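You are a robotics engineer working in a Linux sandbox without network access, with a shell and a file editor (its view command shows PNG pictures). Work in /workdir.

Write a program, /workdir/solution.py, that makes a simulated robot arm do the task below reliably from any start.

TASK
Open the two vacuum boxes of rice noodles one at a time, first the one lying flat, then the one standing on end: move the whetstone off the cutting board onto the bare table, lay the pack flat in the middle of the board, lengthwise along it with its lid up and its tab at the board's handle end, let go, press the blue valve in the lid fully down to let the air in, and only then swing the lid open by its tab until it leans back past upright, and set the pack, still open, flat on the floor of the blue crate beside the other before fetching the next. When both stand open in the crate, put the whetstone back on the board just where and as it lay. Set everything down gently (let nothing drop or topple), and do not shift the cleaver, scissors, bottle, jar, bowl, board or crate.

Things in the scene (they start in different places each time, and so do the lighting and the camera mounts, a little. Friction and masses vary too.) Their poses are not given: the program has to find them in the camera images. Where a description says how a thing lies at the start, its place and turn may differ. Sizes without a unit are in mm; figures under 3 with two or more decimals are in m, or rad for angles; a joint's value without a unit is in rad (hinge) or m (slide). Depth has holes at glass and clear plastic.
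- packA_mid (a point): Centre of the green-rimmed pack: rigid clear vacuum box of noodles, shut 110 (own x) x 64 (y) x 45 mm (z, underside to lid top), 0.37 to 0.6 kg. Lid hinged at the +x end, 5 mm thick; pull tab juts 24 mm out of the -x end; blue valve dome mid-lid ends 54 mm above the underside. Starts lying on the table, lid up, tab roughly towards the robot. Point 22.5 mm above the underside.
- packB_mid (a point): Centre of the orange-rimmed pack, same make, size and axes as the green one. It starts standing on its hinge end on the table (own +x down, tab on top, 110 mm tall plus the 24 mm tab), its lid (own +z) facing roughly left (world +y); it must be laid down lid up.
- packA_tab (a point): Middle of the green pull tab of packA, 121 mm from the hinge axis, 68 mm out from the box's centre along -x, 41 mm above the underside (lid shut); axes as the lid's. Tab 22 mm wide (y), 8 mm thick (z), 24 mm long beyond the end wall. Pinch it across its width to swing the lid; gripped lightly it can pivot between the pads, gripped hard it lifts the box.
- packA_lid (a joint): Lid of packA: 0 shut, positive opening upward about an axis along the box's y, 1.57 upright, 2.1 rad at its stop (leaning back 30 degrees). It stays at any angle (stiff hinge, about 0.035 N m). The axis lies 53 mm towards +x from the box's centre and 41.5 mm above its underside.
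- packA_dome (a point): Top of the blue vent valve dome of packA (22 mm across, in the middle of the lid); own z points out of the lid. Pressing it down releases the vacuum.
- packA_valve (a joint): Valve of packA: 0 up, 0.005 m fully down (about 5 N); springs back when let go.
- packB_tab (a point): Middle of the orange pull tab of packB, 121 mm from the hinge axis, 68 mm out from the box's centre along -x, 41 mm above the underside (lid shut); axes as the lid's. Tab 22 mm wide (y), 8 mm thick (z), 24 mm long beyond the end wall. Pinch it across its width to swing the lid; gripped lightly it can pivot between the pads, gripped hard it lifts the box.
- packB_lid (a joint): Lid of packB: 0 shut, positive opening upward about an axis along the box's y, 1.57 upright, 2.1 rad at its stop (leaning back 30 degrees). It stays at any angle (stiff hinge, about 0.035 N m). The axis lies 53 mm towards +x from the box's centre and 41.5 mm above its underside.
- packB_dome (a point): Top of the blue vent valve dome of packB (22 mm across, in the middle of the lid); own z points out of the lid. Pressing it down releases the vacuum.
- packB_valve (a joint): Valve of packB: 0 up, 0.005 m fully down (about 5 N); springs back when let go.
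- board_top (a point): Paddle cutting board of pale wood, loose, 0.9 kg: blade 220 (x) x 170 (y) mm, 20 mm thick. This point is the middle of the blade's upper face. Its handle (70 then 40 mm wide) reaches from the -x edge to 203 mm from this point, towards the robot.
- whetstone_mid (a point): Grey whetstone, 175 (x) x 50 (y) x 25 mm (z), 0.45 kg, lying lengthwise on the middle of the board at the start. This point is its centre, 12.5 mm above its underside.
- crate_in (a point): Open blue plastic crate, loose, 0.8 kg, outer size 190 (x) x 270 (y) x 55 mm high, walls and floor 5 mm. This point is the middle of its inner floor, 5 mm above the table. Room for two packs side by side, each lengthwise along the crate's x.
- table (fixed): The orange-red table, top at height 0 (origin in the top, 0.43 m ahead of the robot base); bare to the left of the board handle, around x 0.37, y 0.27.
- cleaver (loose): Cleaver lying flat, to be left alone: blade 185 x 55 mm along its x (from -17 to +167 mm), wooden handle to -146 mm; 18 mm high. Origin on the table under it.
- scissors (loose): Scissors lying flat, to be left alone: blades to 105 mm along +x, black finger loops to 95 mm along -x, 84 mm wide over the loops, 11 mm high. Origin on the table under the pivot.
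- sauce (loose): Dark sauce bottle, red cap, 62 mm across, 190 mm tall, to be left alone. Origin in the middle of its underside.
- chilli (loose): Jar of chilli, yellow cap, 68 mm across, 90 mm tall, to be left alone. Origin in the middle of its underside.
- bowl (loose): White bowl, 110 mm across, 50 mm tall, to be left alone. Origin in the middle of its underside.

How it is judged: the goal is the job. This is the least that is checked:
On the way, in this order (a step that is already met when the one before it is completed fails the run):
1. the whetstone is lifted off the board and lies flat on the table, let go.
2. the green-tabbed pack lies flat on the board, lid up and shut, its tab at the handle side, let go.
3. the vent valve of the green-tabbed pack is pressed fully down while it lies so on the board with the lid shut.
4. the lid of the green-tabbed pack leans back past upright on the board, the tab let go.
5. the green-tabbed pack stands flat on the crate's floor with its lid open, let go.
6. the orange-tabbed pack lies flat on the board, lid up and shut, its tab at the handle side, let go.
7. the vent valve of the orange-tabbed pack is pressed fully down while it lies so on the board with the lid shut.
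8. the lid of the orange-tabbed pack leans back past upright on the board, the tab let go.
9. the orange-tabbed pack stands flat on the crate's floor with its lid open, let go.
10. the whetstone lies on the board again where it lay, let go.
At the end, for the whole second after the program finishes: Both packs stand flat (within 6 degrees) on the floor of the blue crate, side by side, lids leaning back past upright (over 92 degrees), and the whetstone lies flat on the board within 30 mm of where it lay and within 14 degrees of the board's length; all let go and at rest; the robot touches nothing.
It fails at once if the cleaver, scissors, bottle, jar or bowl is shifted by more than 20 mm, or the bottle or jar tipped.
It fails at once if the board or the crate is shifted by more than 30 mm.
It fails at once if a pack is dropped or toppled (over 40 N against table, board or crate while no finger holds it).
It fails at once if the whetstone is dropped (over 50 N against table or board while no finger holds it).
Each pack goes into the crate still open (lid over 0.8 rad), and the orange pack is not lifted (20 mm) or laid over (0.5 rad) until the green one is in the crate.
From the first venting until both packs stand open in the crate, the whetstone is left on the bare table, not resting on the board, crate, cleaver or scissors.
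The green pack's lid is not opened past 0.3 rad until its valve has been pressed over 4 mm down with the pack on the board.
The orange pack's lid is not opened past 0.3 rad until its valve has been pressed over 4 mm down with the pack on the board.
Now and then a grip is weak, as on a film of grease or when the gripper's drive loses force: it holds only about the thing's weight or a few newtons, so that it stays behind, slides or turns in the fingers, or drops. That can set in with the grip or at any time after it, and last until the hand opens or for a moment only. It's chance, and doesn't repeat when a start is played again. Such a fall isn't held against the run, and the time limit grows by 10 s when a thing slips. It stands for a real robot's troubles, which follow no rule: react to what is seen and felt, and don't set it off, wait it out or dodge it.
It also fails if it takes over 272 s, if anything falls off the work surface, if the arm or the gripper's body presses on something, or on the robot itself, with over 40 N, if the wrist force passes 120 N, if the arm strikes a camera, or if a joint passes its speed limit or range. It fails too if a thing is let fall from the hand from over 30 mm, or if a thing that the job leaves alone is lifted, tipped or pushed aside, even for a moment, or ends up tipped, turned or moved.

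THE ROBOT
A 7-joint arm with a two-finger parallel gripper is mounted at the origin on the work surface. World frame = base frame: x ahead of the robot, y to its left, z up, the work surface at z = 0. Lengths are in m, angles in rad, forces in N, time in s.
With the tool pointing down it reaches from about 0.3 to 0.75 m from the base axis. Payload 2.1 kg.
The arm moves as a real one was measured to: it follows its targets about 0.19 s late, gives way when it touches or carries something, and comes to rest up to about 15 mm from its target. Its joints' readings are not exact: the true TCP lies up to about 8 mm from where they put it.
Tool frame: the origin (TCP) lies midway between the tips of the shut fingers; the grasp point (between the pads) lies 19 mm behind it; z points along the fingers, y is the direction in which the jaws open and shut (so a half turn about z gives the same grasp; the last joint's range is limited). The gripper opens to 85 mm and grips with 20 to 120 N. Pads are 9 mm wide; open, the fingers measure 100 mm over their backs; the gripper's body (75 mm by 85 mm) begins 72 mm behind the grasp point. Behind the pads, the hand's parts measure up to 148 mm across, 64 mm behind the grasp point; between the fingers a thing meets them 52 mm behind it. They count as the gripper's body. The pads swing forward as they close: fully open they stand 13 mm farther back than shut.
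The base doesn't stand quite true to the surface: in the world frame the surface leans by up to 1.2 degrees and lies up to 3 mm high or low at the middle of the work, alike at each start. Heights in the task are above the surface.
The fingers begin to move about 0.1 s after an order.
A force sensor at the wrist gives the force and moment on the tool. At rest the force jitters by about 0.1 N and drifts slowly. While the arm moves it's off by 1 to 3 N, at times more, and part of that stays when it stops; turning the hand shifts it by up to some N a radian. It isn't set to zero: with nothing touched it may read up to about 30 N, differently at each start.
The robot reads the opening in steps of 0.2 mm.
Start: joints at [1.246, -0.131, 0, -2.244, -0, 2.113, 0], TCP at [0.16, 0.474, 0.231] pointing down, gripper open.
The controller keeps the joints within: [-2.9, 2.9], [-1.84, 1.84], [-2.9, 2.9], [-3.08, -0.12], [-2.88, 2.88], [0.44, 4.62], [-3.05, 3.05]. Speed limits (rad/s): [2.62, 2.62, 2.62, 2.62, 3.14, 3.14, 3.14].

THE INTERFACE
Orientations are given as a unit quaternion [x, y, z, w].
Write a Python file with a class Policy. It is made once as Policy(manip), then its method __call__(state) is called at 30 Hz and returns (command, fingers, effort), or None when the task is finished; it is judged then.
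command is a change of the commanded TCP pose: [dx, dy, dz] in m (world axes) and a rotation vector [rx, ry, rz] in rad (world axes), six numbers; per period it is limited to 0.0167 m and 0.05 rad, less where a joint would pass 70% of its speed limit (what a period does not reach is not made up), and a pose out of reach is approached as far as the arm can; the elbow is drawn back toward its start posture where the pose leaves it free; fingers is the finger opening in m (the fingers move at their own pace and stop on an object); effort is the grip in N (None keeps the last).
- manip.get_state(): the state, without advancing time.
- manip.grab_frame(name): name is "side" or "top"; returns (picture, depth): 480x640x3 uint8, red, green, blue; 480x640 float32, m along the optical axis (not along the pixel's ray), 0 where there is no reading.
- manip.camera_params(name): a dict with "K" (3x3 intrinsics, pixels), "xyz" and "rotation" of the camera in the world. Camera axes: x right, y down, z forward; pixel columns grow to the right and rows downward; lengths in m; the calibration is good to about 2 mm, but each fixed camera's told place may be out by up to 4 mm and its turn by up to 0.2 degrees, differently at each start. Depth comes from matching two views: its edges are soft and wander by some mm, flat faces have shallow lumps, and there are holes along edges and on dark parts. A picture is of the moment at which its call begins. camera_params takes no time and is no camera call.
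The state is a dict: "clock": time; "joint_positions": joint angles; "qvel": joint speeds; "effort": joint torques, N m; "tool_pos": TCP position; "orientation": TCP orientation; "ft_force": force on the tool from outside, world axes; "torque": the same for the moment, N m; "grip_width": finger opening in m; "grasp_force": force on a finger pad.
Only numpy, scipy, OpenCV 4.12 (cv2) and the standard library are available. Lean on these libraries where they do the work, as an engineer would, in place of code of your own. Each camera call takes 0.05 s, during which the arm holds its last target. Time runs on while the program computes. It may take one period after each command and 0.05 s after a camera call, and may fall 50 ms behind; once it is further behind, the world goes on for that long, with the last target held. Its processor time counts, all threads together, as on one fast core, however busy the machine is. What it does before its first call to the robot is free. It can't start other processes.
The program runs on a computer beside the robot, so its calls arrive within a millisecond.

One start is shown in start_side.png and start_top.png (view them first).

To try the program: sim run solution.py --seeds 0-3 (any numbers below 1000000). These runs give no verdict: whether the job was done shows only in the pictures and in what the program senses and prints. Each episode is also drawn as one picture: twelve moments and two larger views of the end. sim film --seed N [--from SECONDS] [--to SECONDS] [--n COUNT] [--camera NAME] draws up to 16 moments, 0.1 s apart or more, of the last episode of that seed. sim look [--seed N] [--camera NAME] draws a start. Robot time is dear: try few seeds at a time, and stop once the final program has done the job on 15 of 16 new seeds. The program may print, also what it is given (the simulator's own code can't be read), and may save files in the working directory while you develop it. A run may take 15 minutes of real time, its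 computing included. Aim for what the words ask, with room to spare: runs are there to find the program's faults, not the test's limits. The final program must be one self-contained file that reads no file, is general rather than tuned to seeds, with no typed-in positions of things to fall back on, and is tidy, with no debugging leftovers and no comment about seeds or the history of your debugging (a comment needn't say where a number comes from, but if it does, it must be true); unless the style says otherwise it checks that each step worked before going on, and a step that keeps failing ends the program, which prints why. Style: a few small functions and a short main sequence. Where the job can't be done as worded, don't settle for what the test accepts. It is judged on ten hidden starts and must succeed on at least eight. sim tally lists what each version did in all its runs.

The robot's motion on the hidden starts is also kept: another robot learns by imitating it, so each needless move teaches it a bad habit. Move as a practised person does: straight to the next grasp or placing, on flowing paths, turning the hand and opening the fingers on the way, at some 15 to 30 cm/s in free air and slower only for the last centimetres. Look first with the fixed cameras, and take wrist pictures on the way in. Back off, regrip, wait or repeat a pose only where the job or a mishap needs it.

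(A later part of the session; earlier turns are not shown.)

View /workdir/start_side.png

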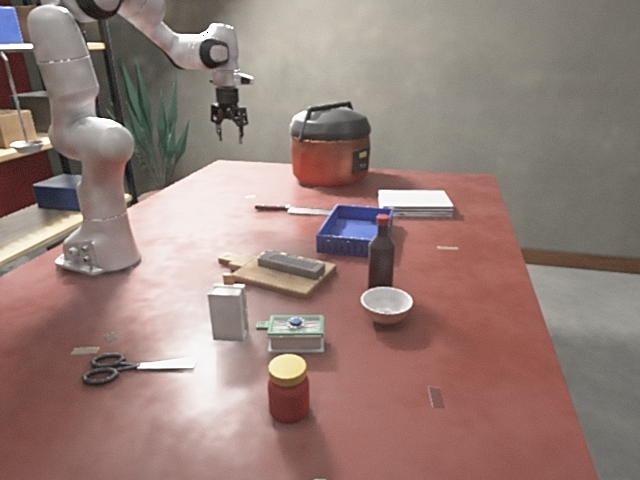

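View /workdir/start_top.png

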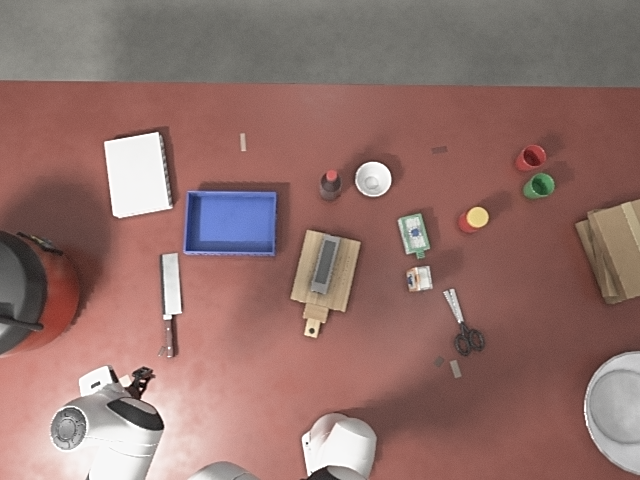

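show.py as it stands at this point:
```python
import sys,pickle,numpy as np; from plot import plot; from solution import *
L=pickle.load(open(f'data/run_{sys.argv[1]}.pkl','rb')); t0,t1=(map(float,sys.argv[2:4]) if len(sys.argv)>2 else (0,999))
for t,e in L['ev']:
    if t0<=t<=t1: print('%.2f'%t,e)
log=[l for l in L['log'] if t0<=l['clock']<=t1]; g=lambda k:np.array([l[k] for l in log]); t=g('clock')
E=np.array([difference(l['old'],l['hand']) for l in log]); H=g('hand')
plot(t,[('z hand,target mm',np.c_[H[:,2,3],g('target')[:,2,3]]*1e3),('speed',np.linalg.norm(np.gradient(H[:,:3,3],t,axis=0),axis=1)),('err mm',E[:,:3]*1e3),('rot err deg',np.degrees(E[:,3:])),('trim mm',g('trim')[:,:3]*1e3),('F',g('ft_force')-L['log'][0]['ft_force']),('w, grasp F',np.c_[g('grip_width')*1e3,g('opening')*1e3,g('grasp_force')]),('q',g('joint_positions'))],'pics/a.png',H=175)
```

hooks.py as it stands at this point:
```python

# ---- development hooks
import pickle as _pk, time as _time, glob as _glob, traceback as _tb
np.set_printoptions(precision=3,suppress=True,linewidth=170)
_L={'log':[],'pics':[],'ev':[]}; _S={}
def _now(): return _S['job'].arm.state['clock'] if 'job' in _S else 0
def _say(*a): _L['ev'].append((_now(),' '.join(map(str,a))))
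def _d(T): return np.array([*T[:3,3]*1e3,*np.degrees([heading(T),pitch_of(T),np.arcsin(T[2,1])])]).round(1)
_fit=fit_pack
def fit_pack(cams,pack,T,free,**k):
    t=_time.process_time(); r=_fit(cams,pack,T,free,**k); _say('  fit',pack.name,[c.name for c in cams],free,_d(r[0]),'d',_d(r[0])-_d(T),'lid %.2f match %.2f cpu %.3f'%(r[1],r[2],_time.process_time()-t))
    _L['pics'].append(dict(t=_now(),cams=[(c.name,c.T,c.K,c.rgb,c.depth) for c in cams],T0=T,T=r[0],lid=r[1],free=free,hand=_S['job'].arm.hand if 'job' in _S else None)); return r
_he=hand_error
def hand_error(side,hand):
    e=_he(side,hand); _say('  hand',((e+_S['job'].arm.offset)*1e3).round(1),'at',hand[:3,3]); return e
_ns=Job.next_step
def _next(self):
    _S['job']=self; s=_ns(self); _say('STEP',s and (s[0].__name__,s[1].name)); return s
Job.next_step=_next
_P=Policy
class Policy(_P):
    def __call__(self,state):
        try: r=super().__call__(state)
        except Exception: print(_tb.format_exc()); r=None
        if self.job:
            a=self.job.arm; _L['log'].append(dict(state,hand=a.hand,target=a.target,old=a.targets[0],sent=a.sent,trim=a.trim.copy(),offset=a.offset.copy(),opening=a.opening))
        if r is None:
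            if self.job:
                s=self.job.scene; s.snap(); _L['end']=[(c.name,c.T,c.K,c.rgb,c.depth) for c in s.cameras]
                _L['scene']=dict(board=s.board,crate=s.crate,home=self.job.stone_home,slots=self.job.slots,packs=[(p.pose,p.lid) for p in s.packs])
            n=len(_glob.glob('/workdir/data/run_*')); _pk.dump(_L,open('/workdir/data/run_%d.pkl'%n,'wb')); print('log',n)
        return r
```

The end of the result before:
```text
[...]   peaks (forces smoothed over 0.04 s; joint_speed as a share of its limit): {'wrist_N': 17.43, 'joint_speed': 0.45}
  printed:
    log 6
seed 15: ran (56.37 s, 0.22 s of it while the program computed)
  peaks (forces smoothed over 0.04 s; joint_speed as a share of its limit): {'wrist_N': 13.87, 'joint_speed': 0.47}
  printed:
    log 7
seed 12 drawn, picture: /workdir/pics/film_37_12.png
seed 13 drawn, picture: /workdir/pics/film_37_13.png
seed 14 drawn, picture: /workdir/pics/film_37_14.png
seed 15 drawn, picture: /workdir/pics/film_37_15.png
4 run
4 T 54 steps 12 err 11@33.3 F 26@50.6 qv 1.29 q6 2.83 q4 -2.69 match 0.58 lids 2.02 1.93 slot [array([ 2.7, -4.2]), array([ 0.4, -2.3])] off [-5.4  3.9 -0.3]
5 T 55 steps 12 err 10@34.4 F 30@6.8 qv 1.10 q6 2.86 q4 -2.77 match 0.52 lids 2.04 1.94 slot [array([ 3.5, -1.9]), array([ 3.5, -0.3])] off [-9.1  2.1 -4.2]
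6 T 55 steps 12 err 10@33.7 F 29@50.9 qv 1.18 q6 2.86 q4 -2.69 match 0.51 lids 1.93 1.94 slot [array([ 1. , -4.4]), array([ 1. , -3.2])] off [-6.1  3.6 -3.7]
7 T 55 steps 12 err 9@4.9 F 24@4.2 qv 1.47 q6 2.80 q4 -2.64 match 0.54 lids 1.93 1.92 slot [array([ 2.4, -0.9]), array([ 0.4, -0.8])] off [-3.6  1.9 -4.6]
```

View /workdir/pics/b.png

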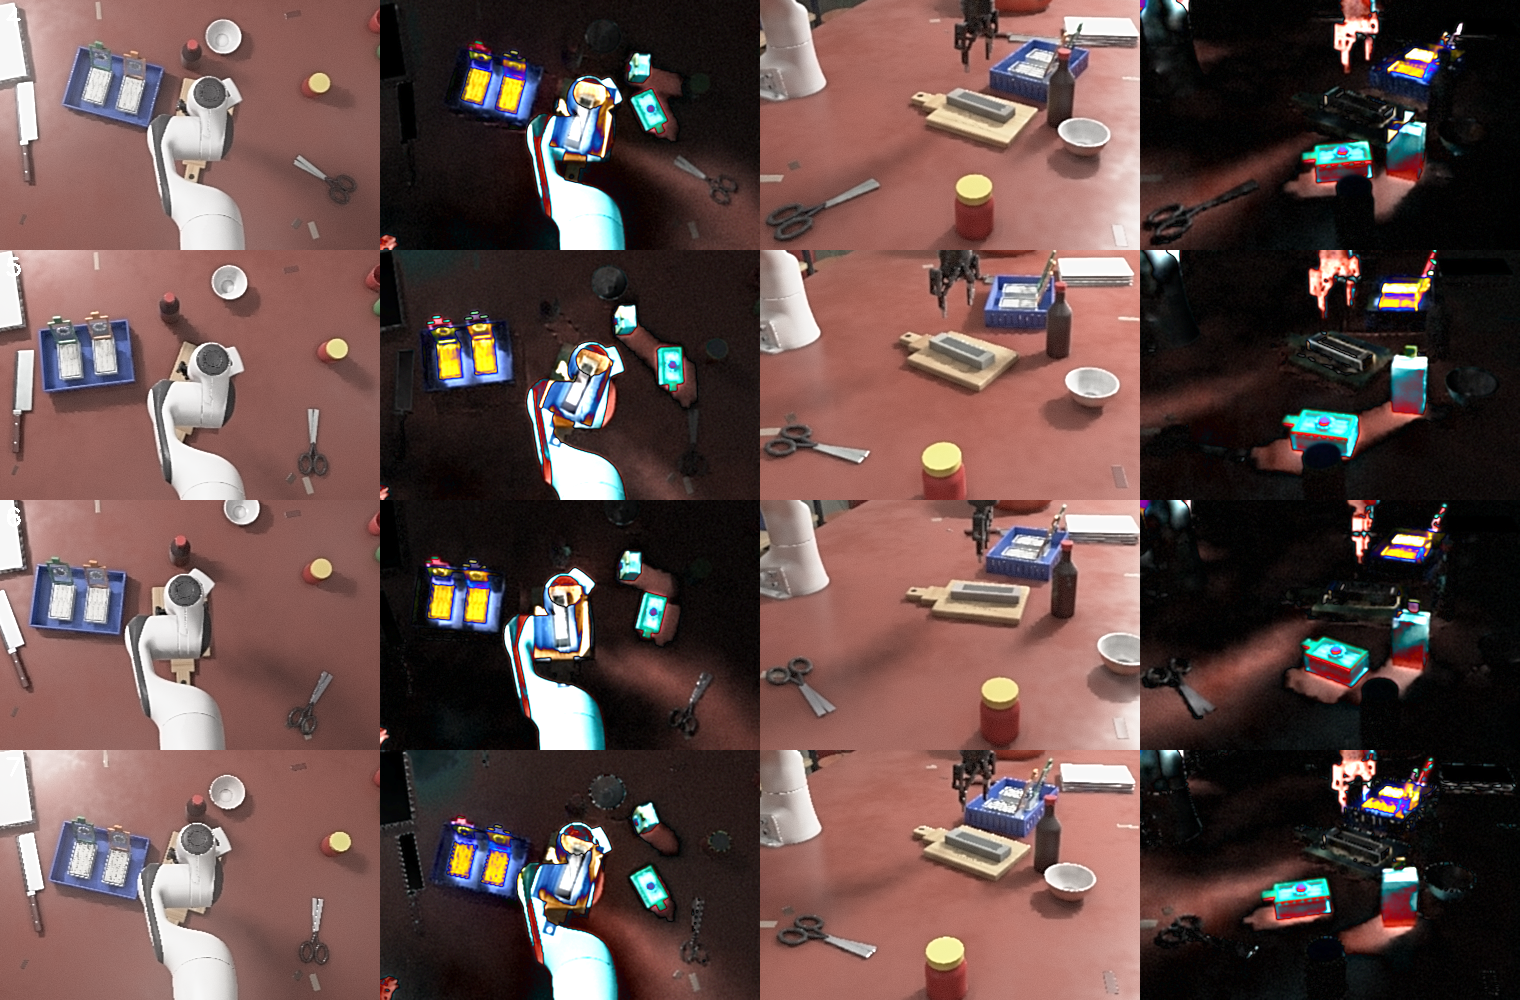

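```bash
cd /workdir; python3 - <<'E'
s=open('hooks.py').read()
s=s.replace("n=len(_glob.glob('/workdir/data/run_*')); _pk.dump(_L,open('/workdir/data/run_%d.pkl'%n,'wb')); print('log',n)","""n=len(_glob.glob('/workdir/data/run_*'))
            while True:
                try: f=open('/workdir/data/run_%d.pkl'%n,'xb'); break
                except FileExistsError: n+=1
            _pk.dump(_L,f); f.close(); print('log',n)""")
open('hooks.py','w').write(s)
E
python3 show.py 4 28 45; cp pics/a.png pics/c.png;  python3 show.py 5 2 12
```

View /workdir/pics/c.png

View /workdir/pics/a.png

```text
28.68   hand [-4.6  5.8 -0.9] at [ 0.676 -0.153  0.127]
29.66   hand [-6.   5.3 -0.6] at [ 0.685 -0.206  0.07 ]
29.66   fit green pack ['top', 'side'] x y yaw lid [645.  296.2   5.  -15.   -0.    0. ] d [ 2.7 -4.2  0.   0.   0.   0. ] lid 2.02 match 0.58 cpu 0.068
32.30   hand [-6.3  5.1 -0.6] at [ 0.573 -0.046  0.119]
32.30   fit orange pack ['side'] x z pitch [563.6 -45.7  96.4  -7.4  57.3  -1.8] d [-3.8  0.5  1.1  0.   1.3  0. ] lid 0.00 match 0.65 cpu 0.023
34.95 STEP ('press_valve', 'orange pack')
36.08   hand [-5.3  3.4 -0.6] at [ 0.54  -0.031  0.091]
36.08   fit orange pack ['side'] x y yaw [541.5 -29.9  20.  -14.6  -0.    0. ] d [ 0.9  0.8  0.  -1.4  0.   0. ] lid 0.00 match 0.71 cpu 0.020
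37.20 STEP ('open_lid', 'orange pack')
37.97   hand [-5.5  4.9 -0.1] at [ 0.49  -0.017  0.081]
38.58   hand [-6.4  3.8 -0.2] at [ 0.474 -0.011  0.054]
41.80   hand [-3.2  4.5 -0.5] at [ 0.639 -0.055  0.168]
41.80   fit orange pack ['side'] x y yaw lid [544.9 -31.6  20.  -13.8  -0.    0. ] d [ 3.4 -1.7  0.   0.8  0.   0. ] lid 1.92 match 0.67 cpu 0.060
41.80 STEP ('transfer', 'orange pack')
43.15   hand [-5.5  4.5 -0.3] at [ 0.549 -0.033  0.102]
44.13   hand [-5.2  4.2 -0.3] at [ 0.548 -0.032  0.023]
2.89   hand [-8.7  3.2  0. ] at [ 0.475 -0.004  0.09 ]
3.88   hand [-9.7  3.4  0. ] at [ 0.489 -0.027  0.023]
5.89   hand [-10.3   2.    0. ] at [0.362 0.192 0.06 ]
6.97 STEP ('transfer', 'green pack')
9.84   hand [-6.7  4.8  0. ] at [ 0.539 -0.286  0.064]
10.82   hand [-6.3  5.1  0. ] at [ 0.556 -0.309  0.003]
```

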